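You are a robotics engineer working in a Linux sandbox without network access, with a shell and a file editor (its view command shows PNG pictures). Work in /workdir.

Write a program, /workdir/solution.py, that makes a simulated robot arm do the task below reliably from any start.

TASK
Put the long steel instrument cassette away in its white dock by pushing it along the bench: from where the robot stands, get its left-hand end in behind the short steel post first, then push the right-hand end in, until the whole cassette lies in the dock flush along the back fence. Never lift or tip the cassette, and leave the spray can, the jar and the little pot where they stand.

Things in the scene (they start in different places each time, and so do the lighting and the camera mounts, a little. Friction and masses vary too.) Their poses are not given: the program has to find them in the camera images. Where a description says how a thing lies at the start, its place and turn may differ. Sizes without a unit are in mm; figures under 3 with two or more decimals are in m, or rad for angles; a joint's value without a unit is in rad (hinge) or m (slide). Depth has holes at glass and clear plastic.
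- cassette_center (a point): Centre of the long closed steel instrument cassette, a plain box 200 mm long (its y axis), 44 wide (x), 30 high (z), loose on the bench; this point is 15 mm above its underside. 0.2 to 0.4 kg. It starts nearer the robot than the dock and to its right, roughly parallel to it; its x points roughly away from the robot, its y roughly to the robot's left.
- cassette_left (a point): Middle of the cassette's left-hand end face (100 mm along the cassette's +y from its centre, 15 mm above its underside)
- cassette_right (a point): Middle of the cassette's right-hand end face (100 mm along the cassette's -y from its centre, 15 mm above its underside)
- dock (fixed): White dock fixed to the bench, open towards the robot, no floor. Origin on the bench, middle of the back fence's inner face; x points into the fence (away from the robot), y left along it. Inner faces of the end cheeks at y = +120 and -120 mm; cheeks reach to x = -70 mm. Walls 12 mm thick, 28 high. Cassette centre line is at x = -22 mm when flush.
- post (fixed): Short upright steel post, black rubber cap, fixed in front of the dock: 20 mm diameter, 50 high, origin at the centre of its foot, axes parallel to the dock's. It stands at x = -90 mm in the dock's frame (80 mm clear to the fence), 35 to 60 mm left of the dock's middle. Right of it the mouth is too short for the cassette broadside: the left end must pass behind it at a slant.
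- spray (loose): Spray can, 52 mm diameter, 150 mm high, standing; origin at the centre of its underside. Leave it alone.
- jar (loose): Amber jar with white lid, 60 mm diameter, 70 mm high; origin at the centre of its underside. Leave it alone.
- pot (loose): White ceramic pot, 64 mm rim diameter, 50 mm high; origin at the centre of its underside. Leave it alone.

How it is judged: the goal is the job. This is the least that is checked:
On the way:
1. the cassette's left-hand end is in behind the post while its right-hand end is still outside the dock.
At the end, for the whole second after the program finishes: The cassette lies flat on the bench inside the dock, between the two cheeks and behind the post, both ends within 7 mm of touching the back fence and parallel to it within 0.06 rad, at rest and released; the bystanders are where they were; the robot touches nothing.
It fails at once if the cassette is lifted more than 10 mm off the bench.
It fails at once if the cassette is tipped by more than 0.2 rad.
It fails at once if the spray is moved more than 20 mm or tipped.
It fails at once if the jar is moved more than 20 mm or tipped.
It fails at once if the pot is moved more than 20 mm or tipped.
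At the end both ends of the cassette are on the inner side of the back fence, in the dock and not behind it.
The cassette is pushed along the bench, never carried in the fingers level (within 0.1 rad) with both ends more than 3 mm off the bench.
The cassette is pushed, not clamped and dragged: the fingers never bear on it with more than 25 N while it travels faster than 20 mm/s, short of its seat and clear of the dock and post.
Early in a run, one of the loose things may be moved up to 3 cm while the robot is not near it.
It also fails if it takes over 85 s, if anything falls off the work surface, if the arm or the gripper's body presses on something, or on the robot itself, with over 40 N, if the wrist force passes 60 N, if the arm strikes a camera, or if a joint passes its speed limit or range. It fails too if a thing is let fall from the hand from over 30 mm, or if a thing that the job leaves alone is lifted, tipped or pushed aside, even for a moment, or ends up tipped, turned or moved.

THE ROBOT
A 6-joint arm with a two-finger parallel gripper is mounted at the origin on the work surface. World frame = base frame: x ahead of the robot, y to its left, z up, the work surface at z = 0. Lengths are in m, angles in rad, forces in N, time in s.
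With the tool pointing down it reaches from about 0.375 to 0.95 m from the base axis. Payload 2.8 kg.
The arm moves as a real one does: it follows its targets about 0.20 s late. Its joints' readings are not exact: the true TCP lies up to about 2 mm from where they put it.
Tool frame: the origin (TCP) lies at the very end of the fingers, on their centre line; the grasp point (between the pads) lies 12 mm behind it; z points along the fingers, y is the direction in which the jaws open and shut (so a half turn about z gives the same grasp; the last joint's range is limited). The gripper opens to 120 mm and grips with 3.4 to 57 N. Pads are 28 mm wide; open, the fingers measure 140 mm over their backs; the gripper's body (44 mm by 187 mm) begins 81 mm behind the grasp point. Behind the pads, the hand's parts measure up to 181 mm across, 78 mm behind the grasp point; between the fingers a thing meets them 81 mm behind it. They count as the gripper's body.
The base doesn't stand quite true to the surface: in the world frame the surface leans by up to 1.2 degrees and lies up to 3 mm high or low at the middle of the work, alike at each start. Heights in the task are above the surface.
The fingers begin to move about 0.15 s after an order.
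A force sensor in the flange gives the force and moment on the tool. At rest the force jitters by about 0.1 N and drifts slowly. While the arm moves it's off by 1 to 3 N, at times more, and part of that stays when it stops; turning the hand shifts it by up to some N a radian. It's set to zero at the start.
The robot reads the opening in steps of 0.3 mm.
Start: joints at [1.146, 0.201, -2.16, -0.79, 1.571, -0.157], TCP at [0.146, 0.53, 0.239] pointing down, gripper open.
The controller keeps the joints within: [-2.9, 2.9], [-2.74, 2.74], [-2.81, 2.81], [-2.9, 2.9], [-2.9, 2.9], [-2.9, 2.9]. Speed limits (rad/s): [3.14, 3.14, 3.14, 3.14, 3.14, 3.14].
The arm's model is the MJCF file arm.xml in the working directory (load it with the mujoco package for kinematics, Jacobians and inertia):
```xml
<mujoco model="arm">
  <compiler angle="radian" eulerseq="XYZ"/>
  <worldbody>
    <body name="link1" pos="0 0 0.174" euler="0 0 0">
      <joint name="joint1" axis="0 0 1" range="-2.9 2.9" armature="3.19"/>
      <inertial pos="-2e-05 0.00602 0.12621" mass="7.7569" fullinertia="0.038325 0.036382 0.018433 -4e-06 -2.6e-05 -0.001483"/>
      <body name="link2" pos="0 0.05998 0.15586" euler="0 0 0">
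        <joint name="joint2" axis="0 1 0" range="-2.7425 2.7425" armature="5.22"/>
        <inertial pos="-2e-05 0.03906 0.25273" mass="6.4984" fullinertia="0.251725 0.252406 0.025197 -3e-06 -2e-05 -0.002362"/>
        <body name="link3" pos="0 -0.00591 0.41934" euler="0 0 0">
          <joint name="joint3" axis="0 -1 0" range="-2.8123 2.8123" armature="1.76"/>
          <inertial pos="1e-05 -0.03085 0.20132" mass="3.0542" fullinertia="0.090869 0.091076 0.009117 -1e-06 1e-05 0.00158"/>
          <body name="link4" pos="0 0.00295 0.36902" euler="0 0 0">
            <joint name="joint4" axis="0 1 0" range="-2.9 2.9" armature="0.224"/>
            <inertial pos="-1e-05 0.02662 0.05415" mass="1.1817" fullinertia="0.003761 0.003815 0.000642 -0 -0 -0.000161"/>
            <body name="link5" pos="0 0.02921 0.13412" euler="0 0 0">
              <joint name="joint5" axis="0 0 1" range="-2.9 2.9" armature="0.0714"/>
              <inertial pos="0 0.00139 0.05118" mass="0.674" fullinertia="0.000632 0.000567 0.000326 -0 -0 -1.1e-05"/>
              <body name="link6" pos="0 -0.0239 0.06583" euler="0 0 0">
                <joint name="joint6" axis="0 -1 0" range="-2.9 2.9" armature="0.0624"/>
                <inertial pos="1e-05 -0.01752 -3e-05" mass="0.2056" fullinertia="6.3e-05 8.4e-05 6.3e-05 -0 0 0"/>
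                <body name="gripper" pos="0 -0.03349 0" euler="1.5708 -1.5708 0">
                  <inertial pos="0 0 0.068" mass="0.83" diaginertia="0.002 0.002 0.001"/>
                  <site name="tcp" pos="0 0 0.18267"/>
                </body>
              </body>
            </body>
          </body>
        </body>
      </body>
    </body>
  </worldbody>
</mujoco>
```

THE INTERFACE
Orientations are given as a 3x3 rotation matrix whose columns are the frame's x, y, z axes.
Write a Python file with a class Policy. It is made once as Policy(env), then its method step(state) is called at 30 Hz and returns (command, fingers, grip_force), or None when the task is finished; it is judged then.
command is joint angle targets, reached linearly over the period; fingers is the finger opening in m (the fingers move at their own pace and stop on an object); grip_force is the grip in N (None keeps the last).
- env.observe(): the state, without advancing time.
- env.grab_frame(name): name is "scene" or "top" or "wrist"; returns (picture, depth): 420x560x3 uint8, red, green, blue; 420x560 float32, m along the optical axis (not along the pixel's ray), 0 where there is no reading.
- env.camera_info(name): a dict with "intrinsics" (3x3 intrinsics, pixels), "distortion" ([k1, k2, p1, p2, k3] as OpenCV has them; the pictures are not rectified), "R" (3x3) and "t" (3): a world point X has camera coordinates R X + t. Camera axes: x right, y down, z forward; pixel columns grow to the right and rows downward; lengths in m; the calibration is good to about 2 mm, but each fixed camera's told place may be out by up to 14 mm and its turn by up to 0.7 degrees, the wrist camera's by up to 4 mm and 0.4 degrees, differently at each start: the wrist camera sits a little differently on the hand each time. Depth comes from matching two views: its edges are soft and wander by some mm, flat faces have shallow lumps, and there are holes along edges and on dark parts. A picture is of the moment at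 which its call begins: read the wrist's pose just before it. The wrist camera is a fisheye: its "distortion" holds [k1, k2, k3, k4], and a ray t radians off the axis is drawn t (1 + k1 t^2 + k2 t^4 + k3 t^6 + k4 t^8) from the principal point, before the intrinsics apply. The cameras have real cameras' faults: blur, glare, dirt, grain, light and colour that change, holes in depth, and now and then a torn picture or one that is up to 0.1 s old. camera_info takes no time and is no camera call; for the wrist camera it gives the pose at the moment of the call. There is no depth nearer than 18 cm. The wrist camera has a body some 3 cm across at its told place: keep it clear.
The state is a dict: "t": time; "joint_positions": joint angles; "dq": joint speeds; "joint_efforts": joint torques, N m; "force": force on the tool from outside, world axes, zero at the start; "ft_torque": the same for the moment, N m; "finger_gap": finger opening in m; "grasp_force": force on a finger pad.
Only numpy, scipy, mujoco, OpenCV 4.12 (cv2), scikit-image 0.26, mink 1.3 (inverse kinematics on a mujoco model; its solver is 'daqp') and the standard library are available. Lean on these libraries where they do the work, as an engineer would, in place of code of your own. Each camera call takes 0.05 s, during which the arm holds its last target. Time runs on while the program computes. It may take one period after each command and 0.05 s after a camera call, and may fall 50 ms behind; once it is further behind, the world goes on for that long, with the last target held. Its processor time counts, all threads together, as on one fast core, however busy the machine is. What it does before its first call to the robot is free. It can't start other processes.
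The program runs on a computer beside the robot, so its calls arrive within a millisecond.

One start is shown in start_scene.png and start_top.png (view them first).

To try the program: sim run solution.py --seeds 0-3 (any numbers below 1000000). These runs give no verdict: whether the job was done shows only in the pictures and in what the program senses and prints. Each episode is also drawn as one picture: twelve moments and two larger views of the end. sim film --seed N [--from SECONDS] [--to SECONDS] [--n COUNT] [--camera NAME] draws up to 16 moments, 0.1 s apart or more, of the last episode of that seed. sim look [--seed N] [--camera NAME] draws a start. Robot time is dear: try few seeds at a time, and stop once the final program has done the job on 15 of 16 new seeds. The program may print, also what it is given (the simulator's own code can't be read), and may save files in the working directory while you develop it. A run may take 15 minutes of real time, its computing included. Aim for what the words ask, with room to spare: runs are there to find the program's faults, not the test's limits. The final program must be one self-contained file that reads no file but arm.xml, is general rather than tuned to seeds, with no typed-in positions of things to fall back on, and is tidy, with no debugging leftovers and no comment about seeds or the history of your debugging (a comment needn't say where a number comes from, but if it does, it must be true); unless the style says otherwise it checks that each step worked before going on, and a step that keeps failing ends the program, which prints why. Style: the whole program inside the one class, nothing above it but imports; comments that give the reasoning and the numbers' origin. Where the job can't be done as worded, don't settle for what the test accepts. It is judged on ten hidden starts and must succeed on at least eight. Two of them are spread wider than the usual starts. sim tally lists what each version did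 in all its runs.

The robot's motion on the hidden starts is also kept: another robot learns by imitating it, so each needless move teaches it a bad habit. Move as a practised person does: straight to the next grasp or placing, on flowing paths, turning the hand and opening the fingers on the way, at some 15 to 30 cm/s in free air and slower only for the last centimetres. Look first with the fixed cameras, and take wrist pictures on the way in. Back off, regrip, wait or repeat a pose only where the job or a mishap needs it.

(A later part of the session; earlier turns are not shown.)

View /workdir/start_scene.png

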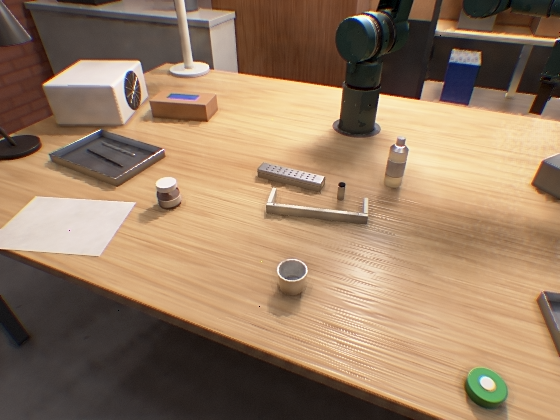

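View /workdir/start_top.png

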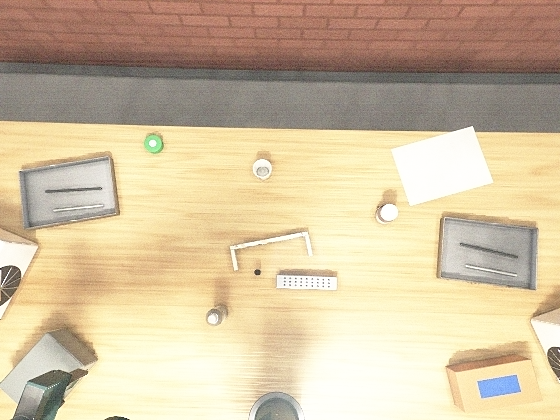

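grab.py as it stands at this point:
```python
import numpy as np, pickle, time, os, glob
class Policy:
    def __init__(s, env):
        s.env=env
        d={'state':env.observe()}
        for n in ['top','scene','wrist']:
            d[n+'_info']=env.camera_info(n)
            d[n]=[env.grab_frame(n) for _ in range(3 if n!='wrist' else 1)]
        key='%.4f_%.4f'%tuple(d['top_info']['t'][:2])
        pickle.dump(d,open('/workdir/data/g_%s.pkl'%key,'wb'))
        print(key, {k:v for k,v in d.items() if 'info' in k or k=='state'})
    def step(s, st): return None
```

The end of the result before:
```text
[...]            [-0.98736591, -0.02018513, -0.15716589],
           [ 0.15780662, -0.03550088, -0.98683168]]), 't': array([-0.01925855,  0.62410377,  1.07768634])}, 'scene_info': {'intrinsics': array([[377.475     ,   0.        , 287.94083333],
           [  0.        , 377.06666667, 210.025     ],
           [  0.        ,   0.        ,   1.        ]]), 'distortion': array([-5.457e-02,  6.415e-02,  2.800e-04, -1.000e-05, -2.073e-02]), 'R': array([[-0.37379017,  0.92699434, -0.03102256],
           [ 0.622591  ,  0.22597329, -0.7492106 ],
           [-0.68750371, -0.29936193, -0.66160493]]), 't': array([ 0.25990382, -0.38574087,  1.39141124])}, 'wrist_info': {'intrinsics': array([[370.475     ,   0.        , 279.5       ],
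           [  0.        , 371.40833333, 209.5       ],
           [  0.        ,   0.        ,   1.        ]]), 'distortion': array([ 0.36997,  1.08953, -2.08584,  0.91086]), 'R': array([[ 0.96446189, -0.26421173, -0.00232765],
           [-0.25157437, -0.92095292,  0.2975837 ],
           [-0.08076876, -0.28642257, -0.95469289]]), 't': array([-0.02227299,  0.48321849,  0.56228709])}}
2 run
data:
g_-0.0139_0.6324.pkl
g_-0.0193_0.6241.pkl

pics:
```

```bash
cd /workdir; mv data/g_-0.0139* data/g_00.pkl; mv data/g_-0.0193* data/g_01.pkl; sed -i "s/print(key.*/print(key)/" grab.py; sim run grab.py --seeds 2-11 > log; python3 - <<'E'
import re,os
t=open('log').read()
for s,k in re.findall(r'seed (\d+).*?printed:\s+(\S+)',t,re.S): os.rename(f'data/g_{k}.pkl',f'data/g_{int(s):02d}.pkl')
import pickle,cv2,numpy as np
for cam in ['top','scene']:
    ims=[pickle.load(open(f'data/g_{i:02d}.pkl','rb'))[cam][0][0] for i in range(12)]
    cv2.imwrite(f'pics/{cam}.png',np.vstack([np.hstack(ims[i*3:i*3+3]) for i in range(4)])[...,::-1])
E
ls data
```

View /workdir/pics/top.png

View /workdir/pics/scene.png

```text
g_00.pkl
g_01.pkl
g_02.pkl
g_03.pkl
g_04.pkl
g_05.pkl
g_06.pkl
g_07.pkl
g_08.pkl
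g_09.pkl
g_10.pkl
g_11.pkl
```

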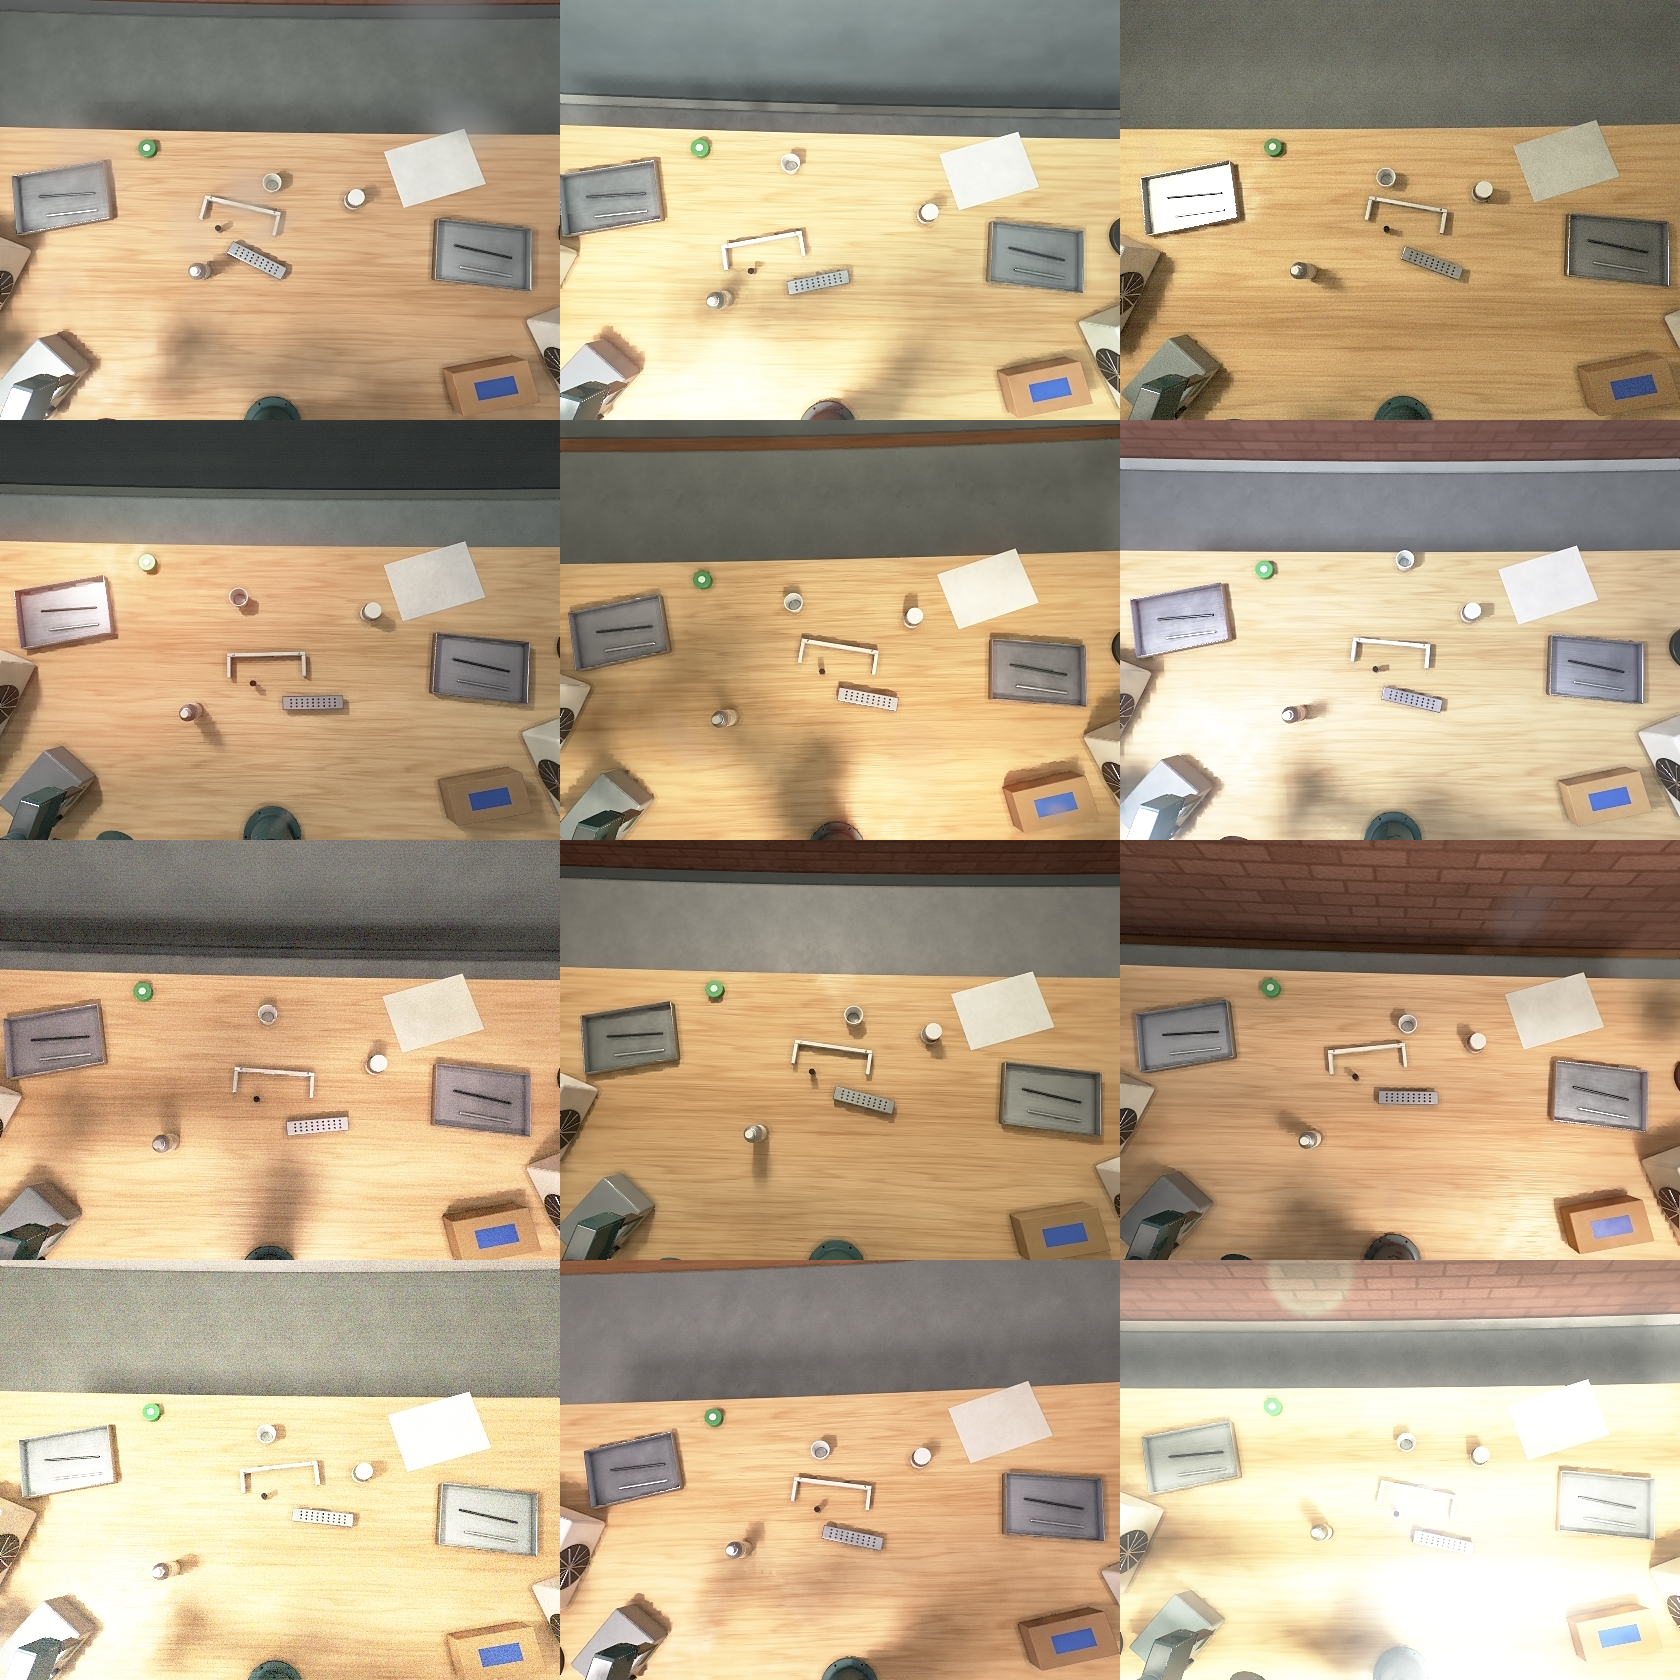

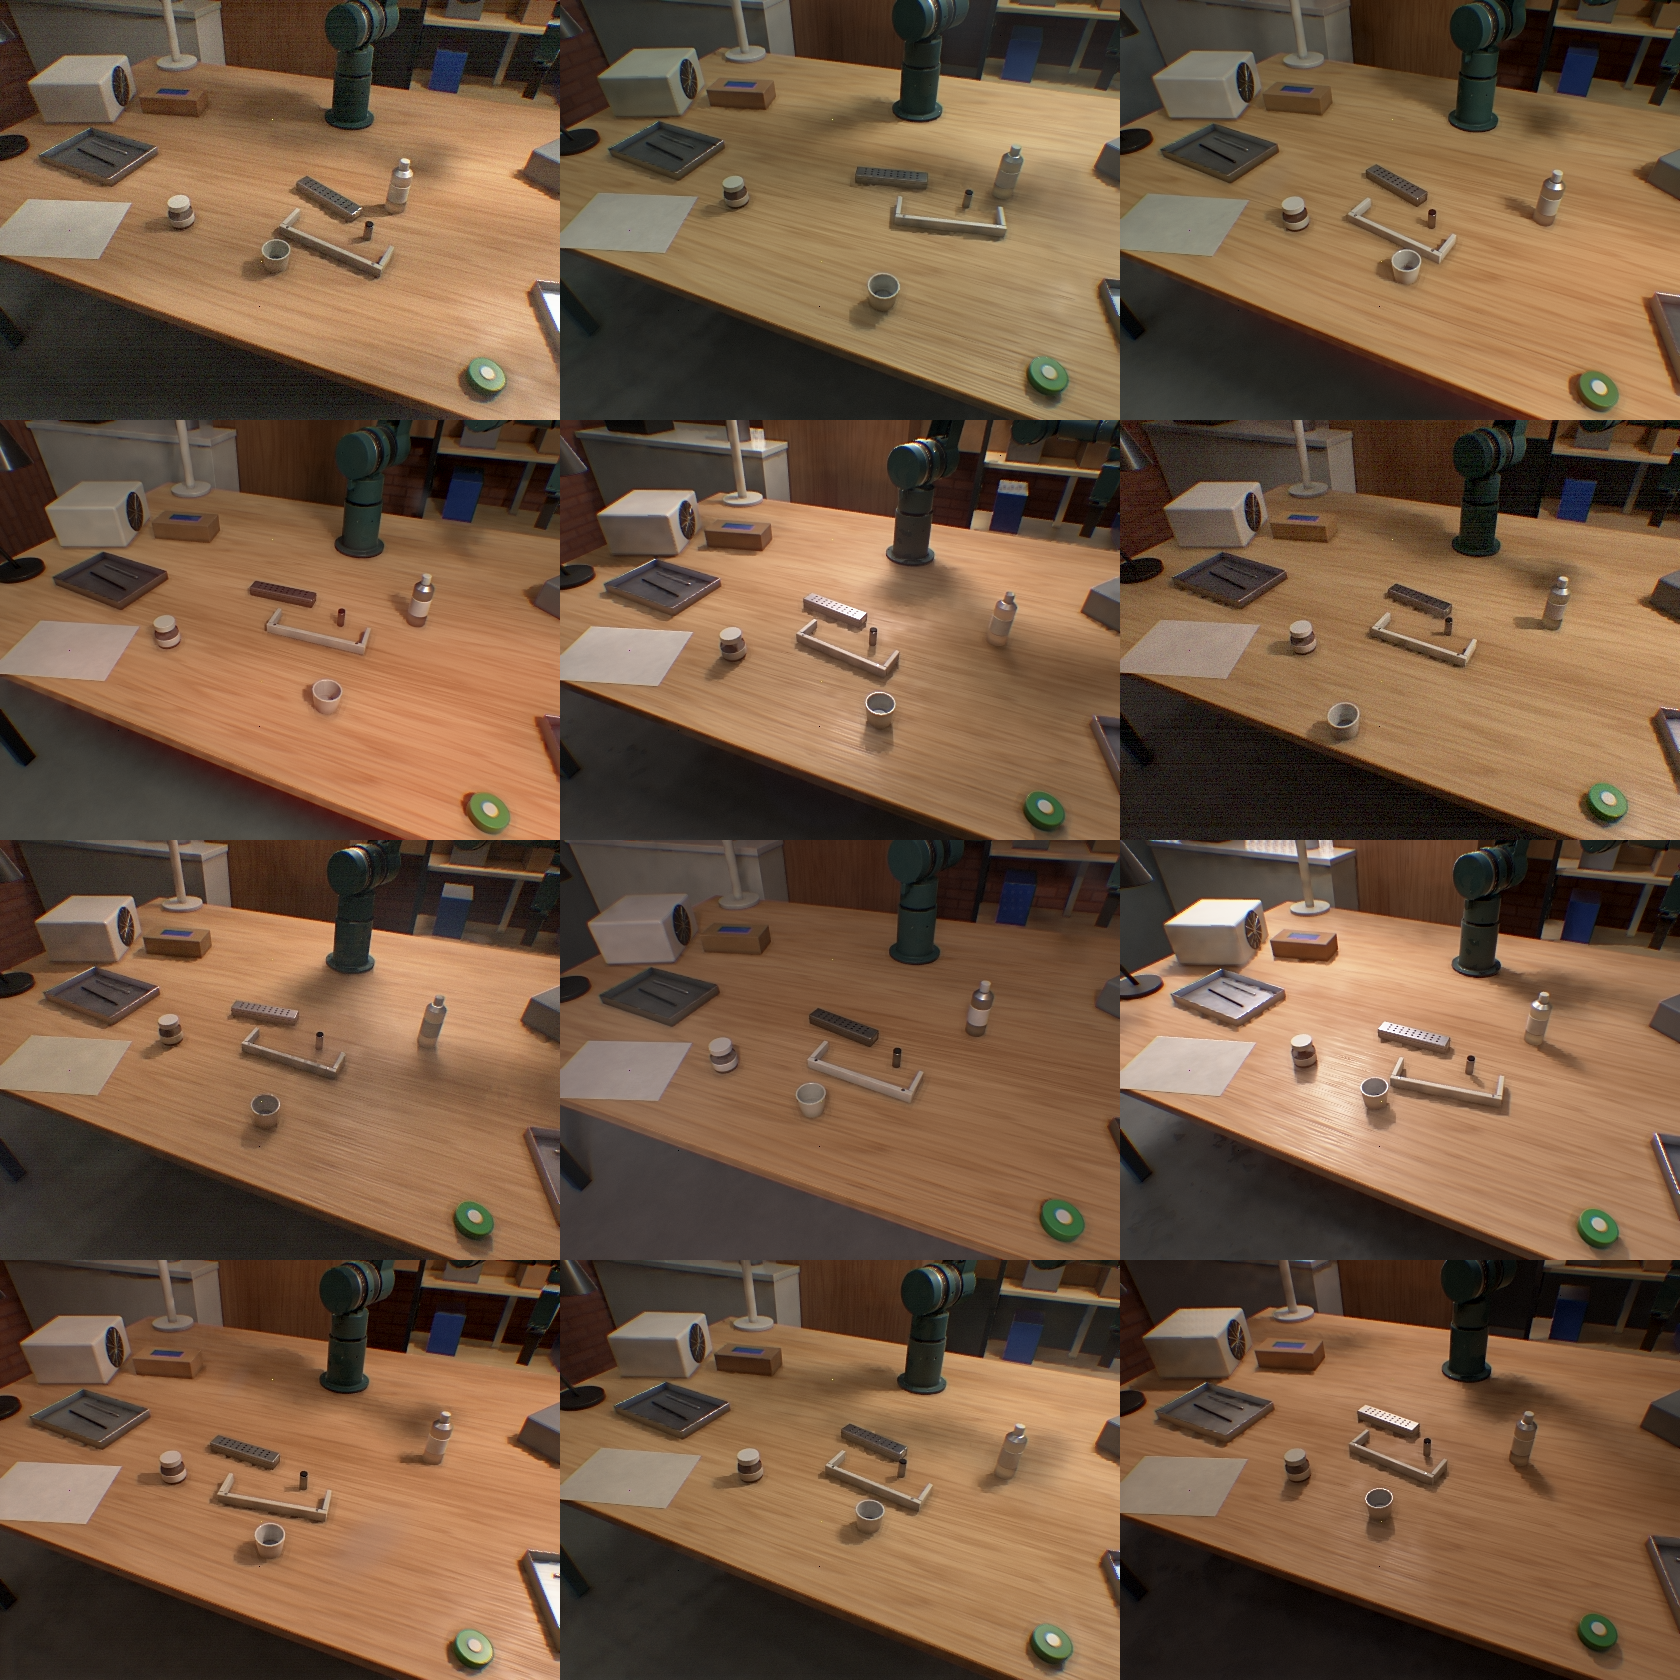

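```bash
cd /workdir; cat > util.py <<'E'
import pickle,cv2,numpy as np
def rays(info,fish=False):
    u,v=np.meshgrid(np.arange(560.),np.arange(420.))
    p=np.stack([u,v],-1).reshape(-1,1,2)
    if fish:
        K=info['intrinsics'];k=info['distortion']
        xy=(p[:,0]-K[:2,2])/np.diag(K)[:2]; r=np.linalg.norm(xy,axis=1)
        t=np.linspace(0,0.85,2000); td=t*(1+k[0]*t**2+k[1]*t**4+k[2]*t**6+k[3]*t**8)
        th=np.interp(r,td,t); n=xy*(np.tan(th)/np.maximum(r,1e-9))[:,None]
    else: n=cv2.undistortPoints(p,info['intrinsics'],info['distortion'])[:,0]
    return np.c_[n,np.ones(len(n))].reshape(420,560,3)
def cloud(info,d,fish=False):
    return (rays(info,fish)*d[...,None]-info['t'])@info['R']
def plane(P):
    A=np.c_[P[:,:2],np.ones(len(P))];m=np.abs(P[:,2]-np.median(P[:,2]))<0.03
    for th in [.015,.008,.005,.004]:
        c=np.linalg.lstsq(A[m],P[m,2],rcond=None)[0]; m=np.abs(A@c-P[:,2])<th
    return c
E
python3 - <<'E'
from util import *
for cam in ['top','scene']:
  ims=[]
  for i in range(12):
    D=pickle.load(open(f'data/g_{i:02d}.pkl','rb'))
    d=D[cam][0][1];P=cloud(D[cam+'_info'],d)
    m=(d>0)&(P[...,0]>.3)&(P[...,0]<.85)&(abs(P[...,1])<.35)
    c=plane(P[m]);h=P[...,2]-P[...,:2]@c[:2]-c[2]
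    print(cam,i,c.round(4),'at .55',round(c[0]*.55+c[2],4),np.median(abs(h[m])).round(4), np.median(abs(d-D[cam][1][1])[m]), (-D[cam+'_info']['R'].T@D[cam+'_info']['t']).round(3))
    im=cv2.applyColorMap(np.clip((h+.01)/.07*255,0,255).astype('u1'),cv2.COLORMAP_TURBO);im[d==0]=0
    im=im[150:330,140:380] if cam=='top' else im[130:310,220:460]
    ims.append(cv2.resize(im,None,fx=2.4,fy=2.4,interpolation=0))
  cv2.imwrite(f'pics/{cam}.png',np.vstack([np.hstack(ims[i*3:i*3+3]) for i in range(4)]))
cv2.imwrite('pics/w.png',D['wrist'][0][0][...,::-1])
import mujoco
m=mujoco.MjModel.from_xml_path('arm.xml');dd=mujoco.MjData(m);dd.qpos[:]=D['state']['joint_positions'];mujoco.mj_forward(m,dd)
R=dd.site_xmat[0].reshape(3,3);p=dd.site_xpos[0];I=D['wrist_info']
print(R,p,R.T@(-I['R'].T@I['t']-p),R.T@I['R'].T)
E
```

View /workdir/pics/top.png

View /workdir/pics/scene.png

View /workdir/pics/w.png

```text
top 0 [ 0.0007 -0.0167  0.0022] at .55 0.0025 0.002 0.002395153 [0.457 0.008 1.187]
top 1 [ 0.0035 -0.0068 -0.0079] at .55 -0.006 0.0019 0.0023114681 [0.446 0.032 1.162]
top 2 [ 0.0077 -0.0135  0.0034] at .55 0.0076 0.0019 0.0023268461 [ 4.510e-01 -1.000e-03  1.173e+00]
top 3 [ 0.0021 -0.0255  0.0006] at .55 0.0017 0.002 0.0024183393 [ 0.479 -0.003  1.205]
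top 4 [ 0.0032 -0.0149 -0.009 ] at .55 -0.0072 0.002 0.0023626685 [0.465 0.002 1.183]
top 5 [ 0.0054 -0.0175 -0.01  ] at .55 -0.007 0.002 0.0024210215 [0.454 0.009 1.193]
top 6 [ 0.0081 -0.0246 -0.0012] at .55 0.0033 0.0019 0.0023194551 [0.443 0.015 1.165]
top 7 [ 0.015  -0.0184 -0.0145] at .55 -0.0062 0.002 0.0023911 [0.429 0.007 1.173]
top 8 [ 0.005  -0.0193  0.004 ] at .55 0.0068 0.0021 0.0024715662 [0.45  0.019 1.204]
top 9 [ 0.0069 -0.0187 -0.0075] at .55 -0.0037 0.002 0.0023836493 [0.47  0.008 1.184]
top 10 [ 0.0002 -0.0066 -0.0017] at .55 -0.0016 0.002 0.0023946166 [ 0.447 -0.003  1.185]
top 11 [-0.0007 -0.0173 -0.0027] at .55 -0.0031 0.0021 0.0024478436 [0.457 0.01  1.2  ]
scene 0 [-0.0002 -0.0085  0.0056] at .55 0.0055 0.0019 0.0023974478 [1.306 0.24  0.647]
scene 1 [ 0.0079 -0.0119 -0.0143] at .55 -0.0099 0.0018 0.002374947 [1.294 0.263 0.64 ]
scene 2 [ 0.0043 -0.0081 -0.0082] at .55 -0.0059 0.0018 0.0022934675 [1.276 0.272 0.633]
scene 3 [ 0.008  -0.021  -0.0111] at .55 -0.0067 0.0018 0.0023618937 [1.296 0.274 0.635]
scene 4 [-0.0022 -0.018   0.0147] at .55 0.0135 0.0018 0.0023740828 [1.319 0.262 0.636]
scene 5 [ 0.0018 -0.0221  0.0037] at .55 0.0047 0.0018 0.0024317503 [1.322 0.266 0.64 ]
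scene 6 [ 0.0102 -0.0147 -0.0039] at .55 0.0017 0.0019 0.0024960637 [1.31  0.275 0.651]
scene 7 [-0.0003 -0.0137 -0.0012] at .55 -0.0014 0.0018 0.002274245 [1.279 0.252 0.617]
scene 8 [ 0.014  -0.0262 -0.0156] at .55 -0.0079 0.0019 0.0024721622 [1.31  0.283 0.635]
scene 9 [ 0.0082 -0.0094 -0.0104] at .55 -0.0059 0.0018 0.0022633672 [1.273 0.264 0.646]
scene 10 [ 0.0095 -0.0105 -0.0059] at .55 -0.0007 0.0019 0.002428174 [1.317 0.26  0.622]
scene 11 [-0.0004 -0.02   -0.0011] at .55 -0.0013 0.0018 0.002357006 [1.287 0.257 0.649]
[[ 0.26460812  0.96433192 -0.00681795]
 [ 0.96421625 -0.26468352 -0.01515437]
 [-0.01641844 -0.00256401 -0.99986192]] [0.14345362 0.52574821 0.23175951] [ 0.08103901  0.02328103 -0.16261462] [[ 4.85421096e-04 -9.59452250e-01 -2.81870793e-01]
 [ 9.99999852e-01  3.96859896e-04  3.71279703e-04]
 [-2.44361933e-04 -2.81870931e-01  9.59452301e-01]]
```

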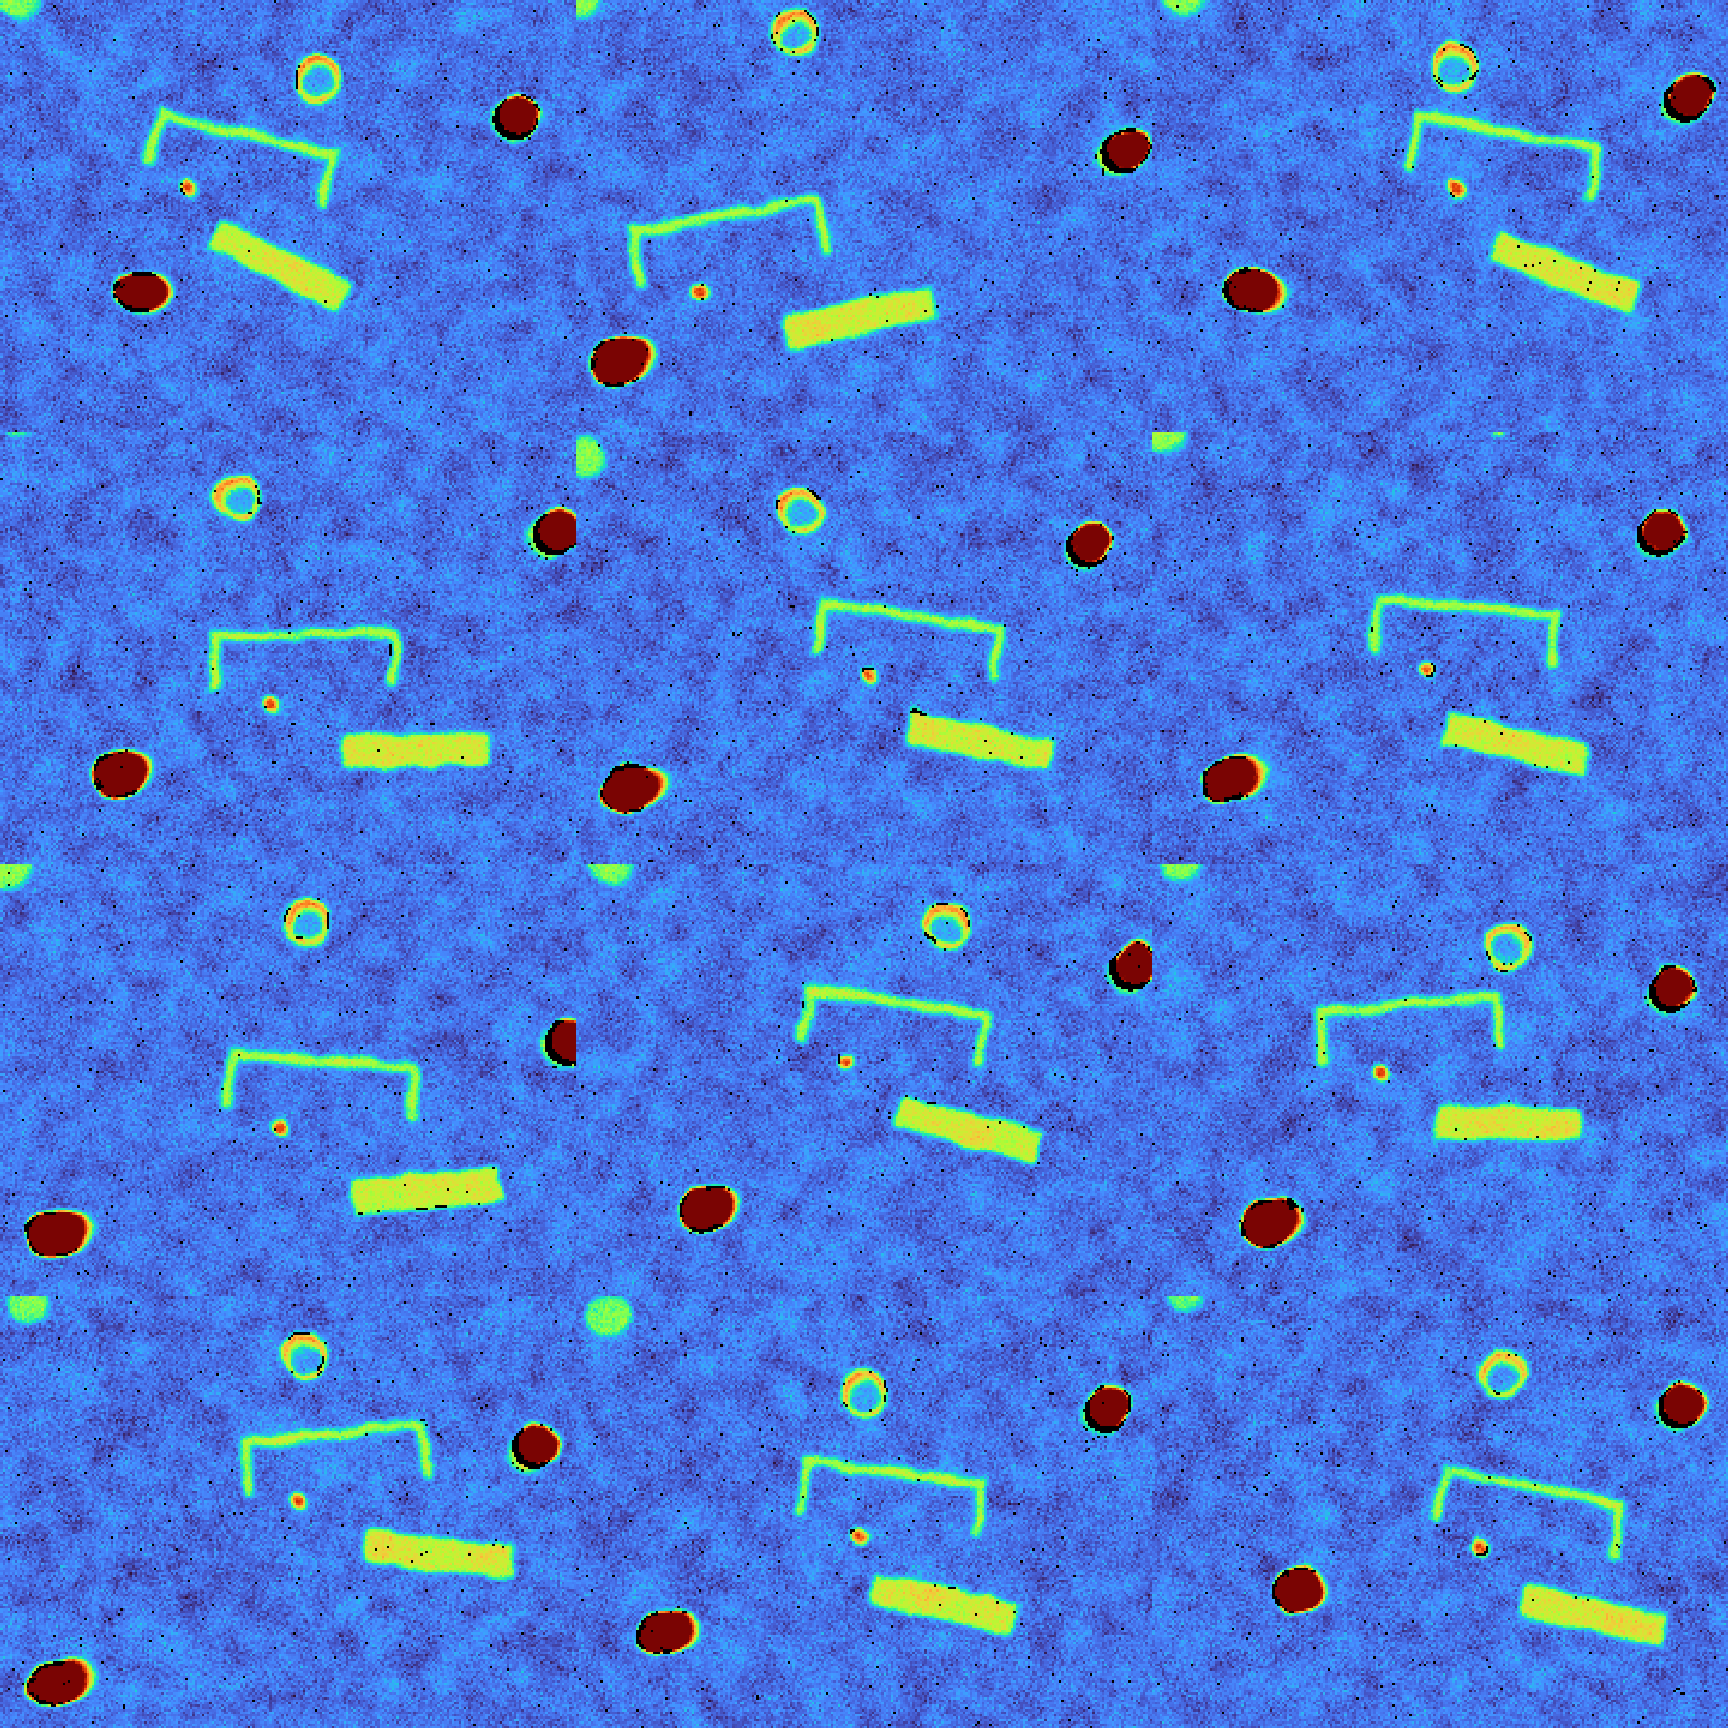

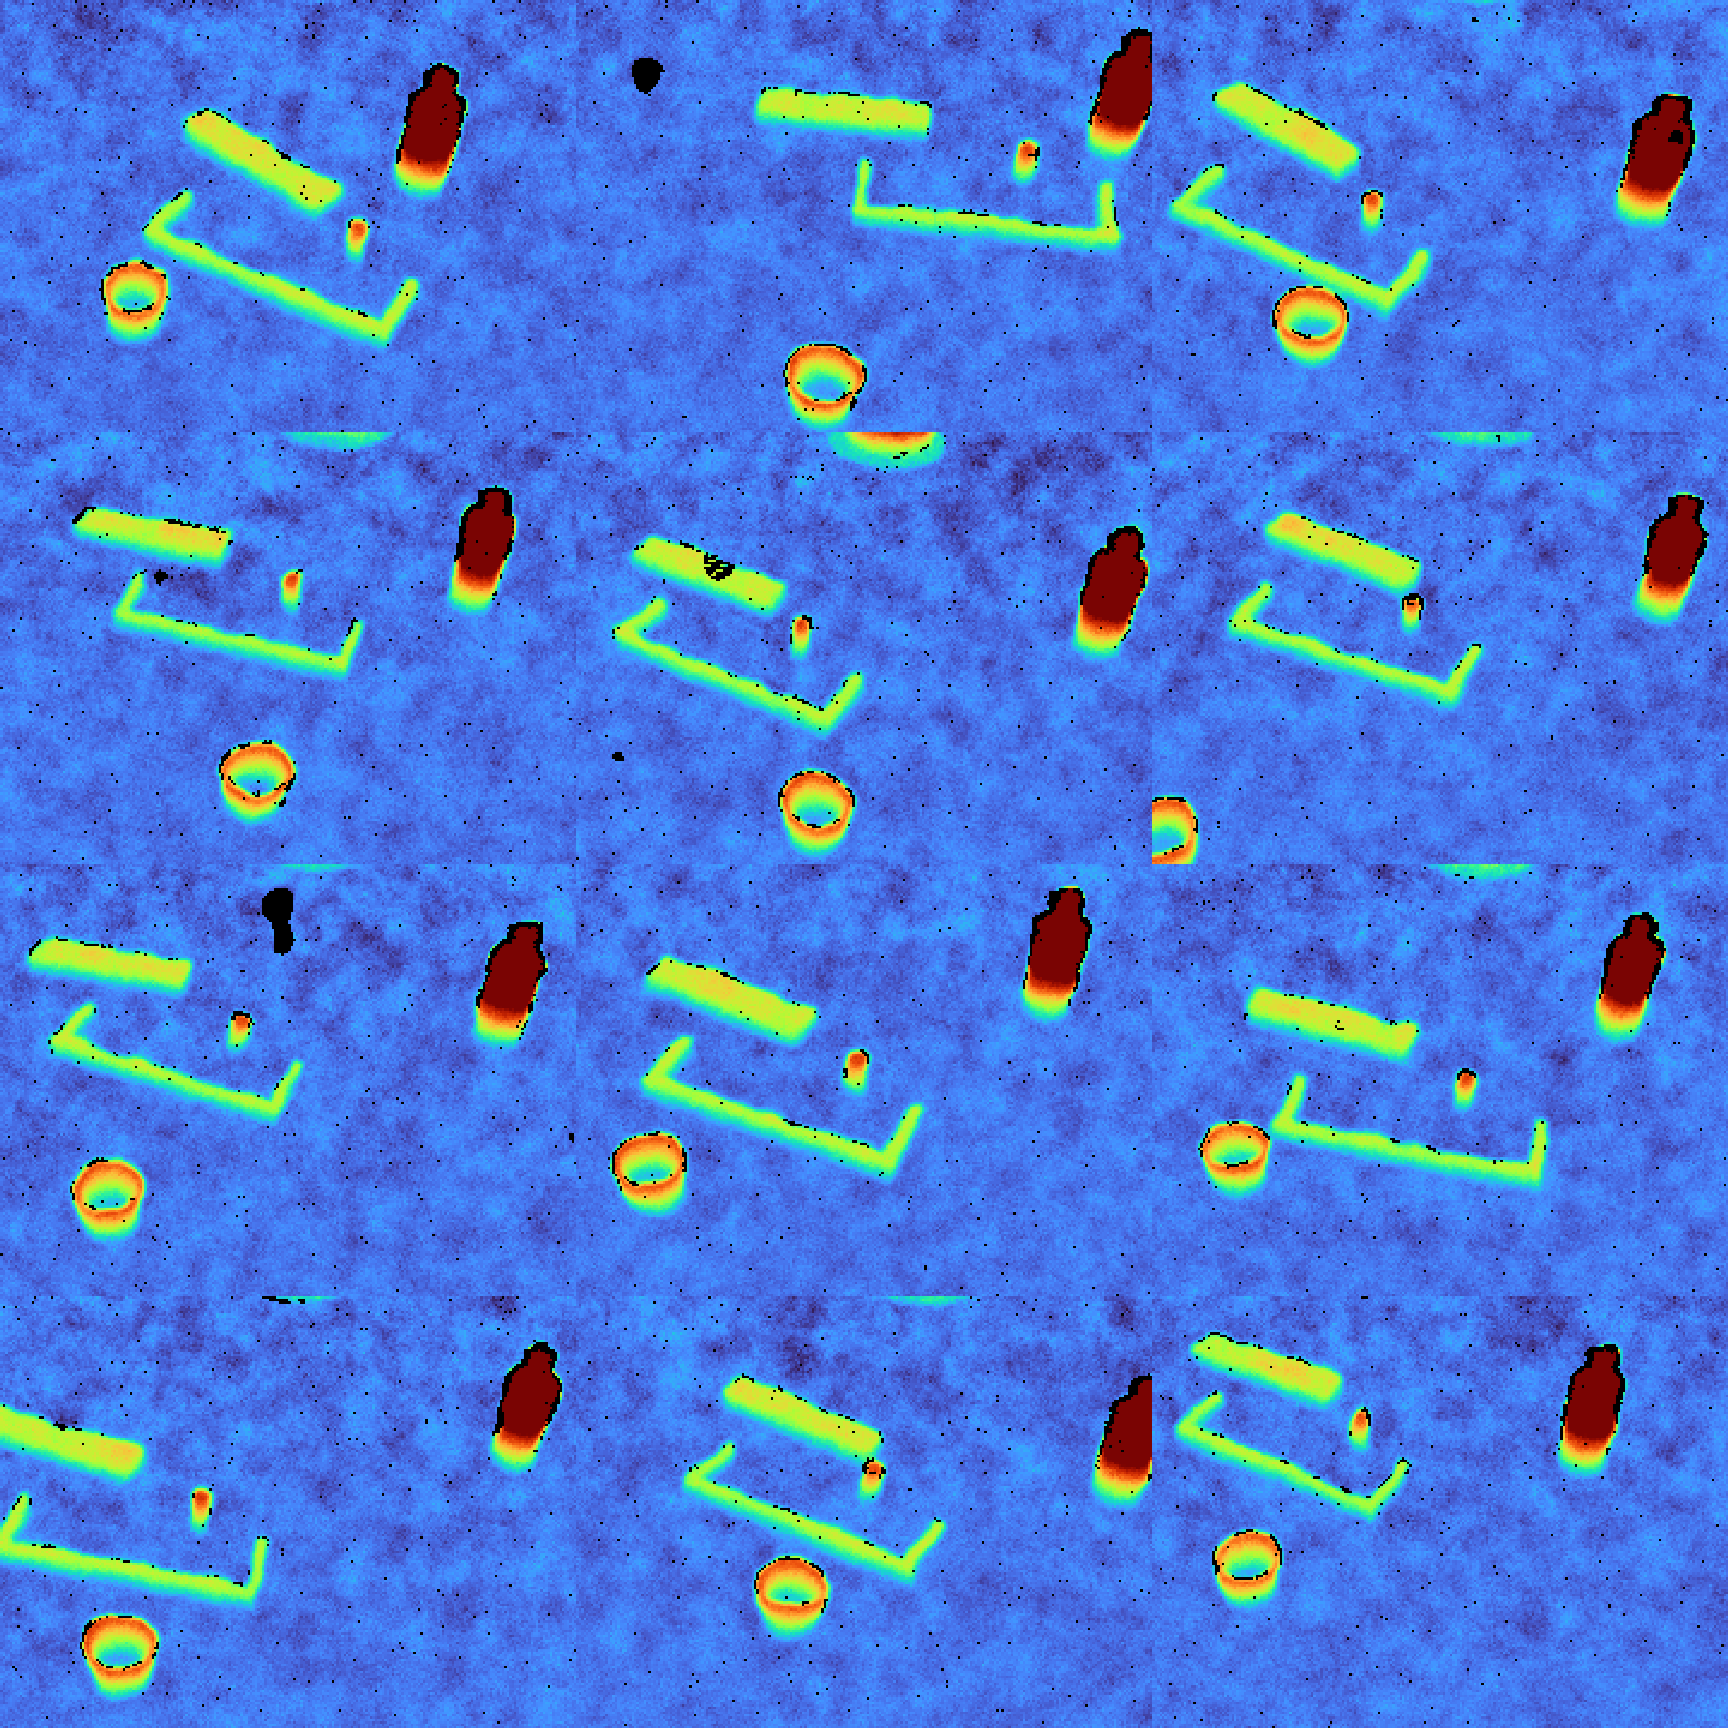

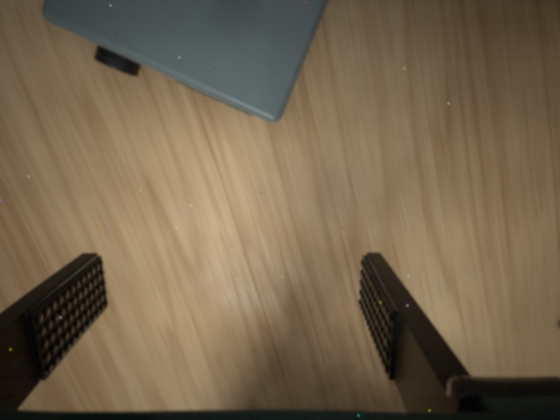

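```bash
cd /workdir; cat > perc.py <<'E'
from util import *
from scipy.optimize import least_squares
from skimage.measure import find_contours
import time
def rot(a): return np.array([[np.cos(a),-np.sin(a)],[np.sin(a),np.cos(a)]])
def box(p,c,h):
    q=np.abs(p-c)-h
    return np.linalg.norm(np.maximum(q,0),axis=-1)+np.minimum(q.max(-1),0)
def sd_cas(p): return box(p,0,np.array([.022,.1]))
def sd_dock(p):
    p=np.stack([p[...,0],abs(p[...,1])],-1)
    return np.minimum(box(p,[.006,0],[.006,.132]),box(p,[-.029,.126],[.041,.006]))
def sd_post(p): return np.linalg.norm(p,axis=-1)-.01
def view(info,d,fish=False):
    r=rays(info,fish)@info['R'];o=-info['R'].T@info['t'];P=o+r*d[...,None]
    m=(d>0)&(P[...,0]>.3)&(P[...,0]<.85)&(abs(P[...,1])<.35)
    c=plane(P[m][::10]);h=(P[...,2]-P[...,:2]@c[:2]-c[2]).astype('f4')
    ok=(d>0).astype('f4');w=cv2.GaussianBlur(ok,(5,5),1);hs=cv2.GaussianBlur(h*ok,(5,5),1)/np.maximum(w,1e-3);h=np.where(d>0,h,hs)
    good=cv2.erode(((w>.15)&(h<.065)).astype('u1'),np.ones((5,5)))>0
    C=np.vstack(find_contours(h,.015,mask=good))
    rr=cv2.remap(r.astype('f4'),C[None,:,1].astype('f4'),C[None,:,0].astype('f4'),1)[0]
    n=np.array([-c[0],-c[1],1]);H=o@n-c[2]
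    return dict(P=P,h=h,c=c,o=o[:2],H=H,slope=rr[:,:2]/-(rr@n)[:,None],ok=d>0)
def fit(v,sd,top,x0,gate=.015):
    S=v['o']+v['slope'][:,None]*(v['H']-np.linspace(.015,top,5))[None,:,None]
    f=lambda x,S:sd((S-x[:2])@rot(x[2])).min(1)
    x=np.array(x0,float)
    for g in [gate,.007]:
        m=abs(f(x,S))<g
        x=least_squares(lambda y:np.r_[f(y,S[m]),1e-3*(y-x)],x,loss='soft_l1',f_scale=.002,x_scale=[1,1,10]).x
    r=f(x,S[m]);return x,m.sum(),r.mean(),r.std()
def search(v,sd):
    res=.004;P=v['P'][v['ok']];h=v['h'][v['ok']]
    ij=((P[:,:2]-[.15,-.55])/res).astype(int);m=(ij>=0).all(1)&(ij<[225,275]).all(1)
    G=np.zeros((225,275),'f4');G[ij[m,0],ij[m,1]]=((h[m]>.015)&(h[m]<.042))
    g=np.stack(np.mgrid[-40:41,-40:41],-1)*res;best=(-1,)
    for a in np.arange(-.9,.91,.06):
        s=sd(g@rot(a));T=(s<0)/(s<0).sum()-((s>.006)&(s<.02))/((s>.006)&(s<.02)).sum()
        sc=cv2.filter2D(G,-1,T.astype('f4'));k=np.unravel_index(sc.argmax(),sc.shape)
        if sc[k]>best[0]:best=(sc[k],np.r_[(np.array(k)+.5)*res+[.15,-.55],a])
    return best
def rel(a,b): return np.r_[(b[:2]-a[:2])@rot(a[2]),b[2]-a[2]]
if __name__=='__main__':
  np.set_printoptions(precision=3,suppress=True,linewidth=200)
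  for i in range(12):
    D=pickle.load(open(f'data/g_{i:02d}.pkl','rb'))
    v=view(D['top_info'],D['top'][0][1]);sd,d0=search(v,sd_dock);sc,c0=search(v,sd_cas)
    print(i,'scores %.2f %.2f'%(sd,sc))
    for cam,k in [('top',0),('top',2),('scene',0),('scene',2)]:
        v=view(D[cam+'_info'],D[cam][k][1])
        d,*a=fit(v,sd_dock,.028,d0,.03);c,*b=fit(v,sd_cas,.03,c0,.03)
        p,*e=fit(v,sd_post,.05,np.r_[d[:2]+rot(d[2])@[-.09,.047],0],.025)
        print('  ',cam[:3],d,c,'rel',rel(d,c)*1000,rel(d,p)[:2]*1000,np.array(a[1:]+b[1:])*1000)
E
python3 perc.py
```

```text
0 scores 0.73 0.94
   top [ 0.699  0.114 -0.226] [ 0.521  0.064 -0.456] rel [-162.123  -89.304 -230.02 ] [-87.171  59.034] [-0.367  1.911 -0.313  1.366]
   top [ 0.7    0.114 -0.222] [ 0.521  0.064 -0.461] rel [-163.283  -88.259 -239.237] [-89.251  57.413] [-0.306  2.251 -0.055  1.383]
   sce [ 0.689  0.113 -0.216] [ 0.508  0.058 -0.467] rel [-164.466  -91.825 -250.971] [-91.455  57.588] [-0.165  1.74  -0.529  2.327]
   sce [ 0.69   0.113 -0.217] [ 0.509  0.058 -0.461] rel [-164.233  -93.36  -244.364] [-94.968  54.917] [-0.848  1.361 -0.595  2.643]
1 scores 0.78 0.96
   top [0.576 0.239 0.202] [0.446 0.055 0.229] rel [-163.675 -154.848   26.881] [-91.379  47.239] [-0.543  1.861  0.481  1.506]
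   top [0.575 0.239 0.206] [0.446 0.056 0.208] rel [-163.875 -153.604    1.862] [-91.183  48.253] [-0.495  1.728  0.992  1.478]
   sce [0.592 0.223 0.199] [0.464 0.037 0.197] rel [-162.264 -157.368   -2.547] [-91.184  44.577] [-1.059  2.104 -1.226  2.051]
   sce [0.592 0.223 0.203] [0.464 0.036 0.204] rel [-163.566 -156.57     1.101] [-92.454  45.834] [-0.864  2.19  -0.482  2.494]
2 scores 0.76 0.92
   top [ 0.697 -0.014 -0.19 ] [ 0.509 -0.089 -0.36 ] rel [-170.317 -109.948 -169.492] [-87.385  54.476] [-0.689  1.989 -0.626  1.618]
   top [ 0.697 -0.014 -0.195] [ 0.509 -0.091 -0.361] rel [-170.232 -111.488 -165.91 ] [-89.791  56.485] [-0.639  1.904 -0.521  1.806]
   sce [ 0.685 -0.007 -0.177] [ 0.494 -0.085 -0.357] rel [-173.767 -110.632 -179.719] [-90.407  52.42 ] [-0.345  2.126  0.017  2.186]
   sce [ 0.684 -0.006 -0.173] [ 0.496 -0.083 -0.357] rel [-172.439 -108.553 -184.17 ] [-89.462  52.081] [-0.27   1.925 -0.161  1.822]
3 scores 0.85 0.96
   top [0.579 0.019 0.039] [ 0.426 -0.137  0.032] rel [-158.997 -150.446   -7.511] [-91.235  47.443] [-0.584  1.977  0.366  1.63 ]
   top [0.579 0.02  0.038] [ 0.426 -0.136  0.041] rel [-158.822 -150.952    3.37 ] [-90.296  45.29 ] [-0.412  1.755 -0.086  1.402]
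   sce [0.58  0.03  0.045] [ 0.427 -0.121  0.069] rel [-159.785 -143.626   24.836] [-94.258  45.696] [-1.338  1.571  0.853  3.096]
   sce [0.58  0.029 0.039] [ 0.427 -0.124  0.04 ] rel [-158.826 -147.489    1.144] [-93.127  44.647] [-1.686  1.844 -0.914  2.341]
4 scores 0.82 0.93
   top [ 0.638 -0.02  -0.184] [ 0.466 -0.108 -0.229] rel [-152.415 -117.92   -44.949] [-87.025  45.255] [-0.581  1.884 -0.538  1.75 ]
   top [ 0.637 -0.019 -0.181] [ 0.467 -0.107 -0.239] rel [-152.217 -117.125  -57.872] [-85.379  47.07 ] [-0.725  1.875 -0.649  1.952]
   sce [ 0.643 -0.023 -0.184] [ 0.472 -0.11  -0.204] rel [-151.801 -116.459  -20.038] [-91.667  44.866] [-0.5    1.844 -0.673  2.336]
   sce [ 0.643 -0.025 -0.181] [ 0.471 -0.112 -0.224] rel [-153.472 -116.75   -42.85 ] [-91.588  45.907] [-0.148  1.502  0.14   2.36 ]
5 scores 0.77 0.95
   top [ 0.633  0.006 -0.104] [ 0.446 -0.06  -0.242] rel [-179.157  -85.486 -138.112] [-88.378  46.987] [-0.614  1.495 -0.269  1.315]
   top [ 0.633  0.006 -0.102] [ 0.447 -0.059 -0.238] rel [-178.574  -83.642 -135.983] [-88.435  46.104] [-0.131  1.696  0.121  1.921]
   sce [ 0.637 -0.002 -0.083] [ 0.452 -0.071 -0.234] rel [-178.856  -84.161 -151.452] [-96.528  40.738] [-1.151  1.709  0.088  1.619]
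   sce [ 0.637 -0.001 -0.087] [ 0.451 -0.07  -0.22 ] rel [-178.92   -85.043 -132.71 ] [-97.586  38.328] [-0.837  1.727  0.592  2.183]
6 scores 0.83 0.97
   top [ 0.62  -0.007 -0.053] [ 0.453 -0.149  0.11 ] rel [-159.36  -150.786  162.96 ] [-90.961  50.646] [-0.289  1.694  0.841  1.628]
   top [ 0.62  -0.007 -0.054] [ 0.453 -0.151  0.105] rel [-158.756 -152.488  158.684] [-89.991  51.358] [-0.712  1.449  0.083  1.399]
   sce [ 0.631 -0.008 -0.048] [ 0.463 -0.149  0.106] rel [-161.302 -148.225  153.946] [-91.515  51.353] [-0.908  1.877 -0.615  2.315]
   sce [ 0.631 -0.008 -0.05 ] [ 0.464 -0.149  0.112] rel [-160.063 -148.86   162.202] [-91.048  50.973] [-0.79   1.829 -2.001  2.26 ]
7 scores 0.73 0.92
   top [ 0.696  0.026 -0.123] [ 0.526 -0.076 -0.219] rel [-156.3   -122.373  -96.011] [-90.868  57.182] [-0.34   2.082 -0.744  1.658]
   top [ 0.695  0.027 -0.136] [ 0.527 -0.077 -0.219] rel [-152.807 -125.695  -82.576] [-89.891  57.778] [-0.562  1.777 -0.597  1.842]
   sce [ 0.685  0.037 -0.123] [ 0.514 -0.066 -0.244] rel [-156.919 -122.523 -121.413] [-90.048  56.879] [-0.471  1.33   0.169  2.355]
   sce [ 0.685  0.037 -0.122] [ 0.514 -0.067 -0.247] rel [-157.406 -123.455 -124.768] [-90.126  57.691] [-0.475  1.306  0.172  2.196]
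8 scores 0.80 0.96
   top [0.686 0.098 0.114] [ 0.525 -0.046  0.001] rel [-176.197 -124.805 -112.535] [-90.532  45.064] [-0.551  1.761  0.34   1.612]
   top [0.686 0.098 0.114] [ 0.526 -0.046 -0.008] rel [-175.271 -125.723 -122.89 ] [-89.967  44.186] [-0.633  1.828 -0.147  1.893]
   sce [0.697 0.103 0.128] [ 0.536 -0.043 -0.   ] rel [-178.903 -124.172 -127.997] [-92.326  44.583] [-0.941  1.809 -0.607  2.043]
   sce [0.698 0.102 0.127] [ 0.536 -0.042 -0.006] rel [-178.934 -122.724 -132.885] [-92.55  46.11] [-0.963  1.917 -0.132  2.262]
9 scores 0.79 0.95
   top [0.717 0.008 0.121] [ 0.554 -0.139 -0.101] rel [-179.441 -126.064 -222.401] [-86.587  58.407] [-0.4    1.89   0.635  1.777]
   top [0.717 0.008 0.128] [ 0.554 -0.139 -0.1  ] rel [-180.253 -124.546 -228.109] [-86.816  60.849] [-0.669  2.057  0.34   1.982]
   sce [0.719 0.007 0.119] [ 0.534 -0.143 -0.074] rel [-201.814 -127.09  -192.512] [-116.63    57.042] [-0.225  2.3   -0.528  1.998]
   sce [0.719 0.007 0.12 ] [ 0.534 -0.144 -0.081] rel [-202.284 -128.404 -200.468] [-113.939   56.944] [-0.222  2.215 -0.42   1.948]
10 scores 0.79 0.95
   top [ 0.638  0.04  -0.172] [ 0.46  -0.022 -0.243] rel [-165.321  -91.121  -70.89 ] [-91.001  34.908] [-0.591  2.105  0.032  1.798]
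   top [ 0.639  0.039 -0.179] [ 0.461 -0.023 -0.254] rel [-164.109  -92.686  -74.943] [-89.548  38.302] [-0.692  1.936  0.32   2.16 ]
   sce [ 0.646  0.048 -0.157] [ 0.467 -0.012 -0.242] rel [-166.525  -87.589  -85.105] [-92.92   39.353] [-0.47   2.193 -0.47   2.064]
   sce [ 0.646  0.048 -0.159] [ 0.468 -0.012 -0.244] rel [-166.085  -87.413  -85.653] [-92.374  37.64 ] [-0.533  1.621 -0.91   2.352]
11 scores 0.80 0.95
   top [ 0.583 -0.058 -0.197] [ 0.41  -0.139 -0.216] rel [-153.272 -113.146  -18.445] [-93.353  56.654] [-0.749  1.728 -0.053  1.426]
   top [ 0.582 -0.058 -0.204] [ 0.41  -0.139 -0.206] rel [-151.869 -113.865   -1.522] [-92.451  56.711] [-0.537  1.407 -0.051  1.206]
   sce [ 0.591 -0.072 -0.203] [ 0.422 -0.153 -0.176] rel [-149.675 -113.589   27.075] [-91.503  55.708] [-1.271  2.18  -0.767  2.308]
   sce [ 0.592 -0.072 -0.21 ] [ 0.422 -0.153 -0.196] rel [-149.897 -114.439   14.116] [-92.505  55.931] [-1.402  1.667 -0.125  2.219]
```

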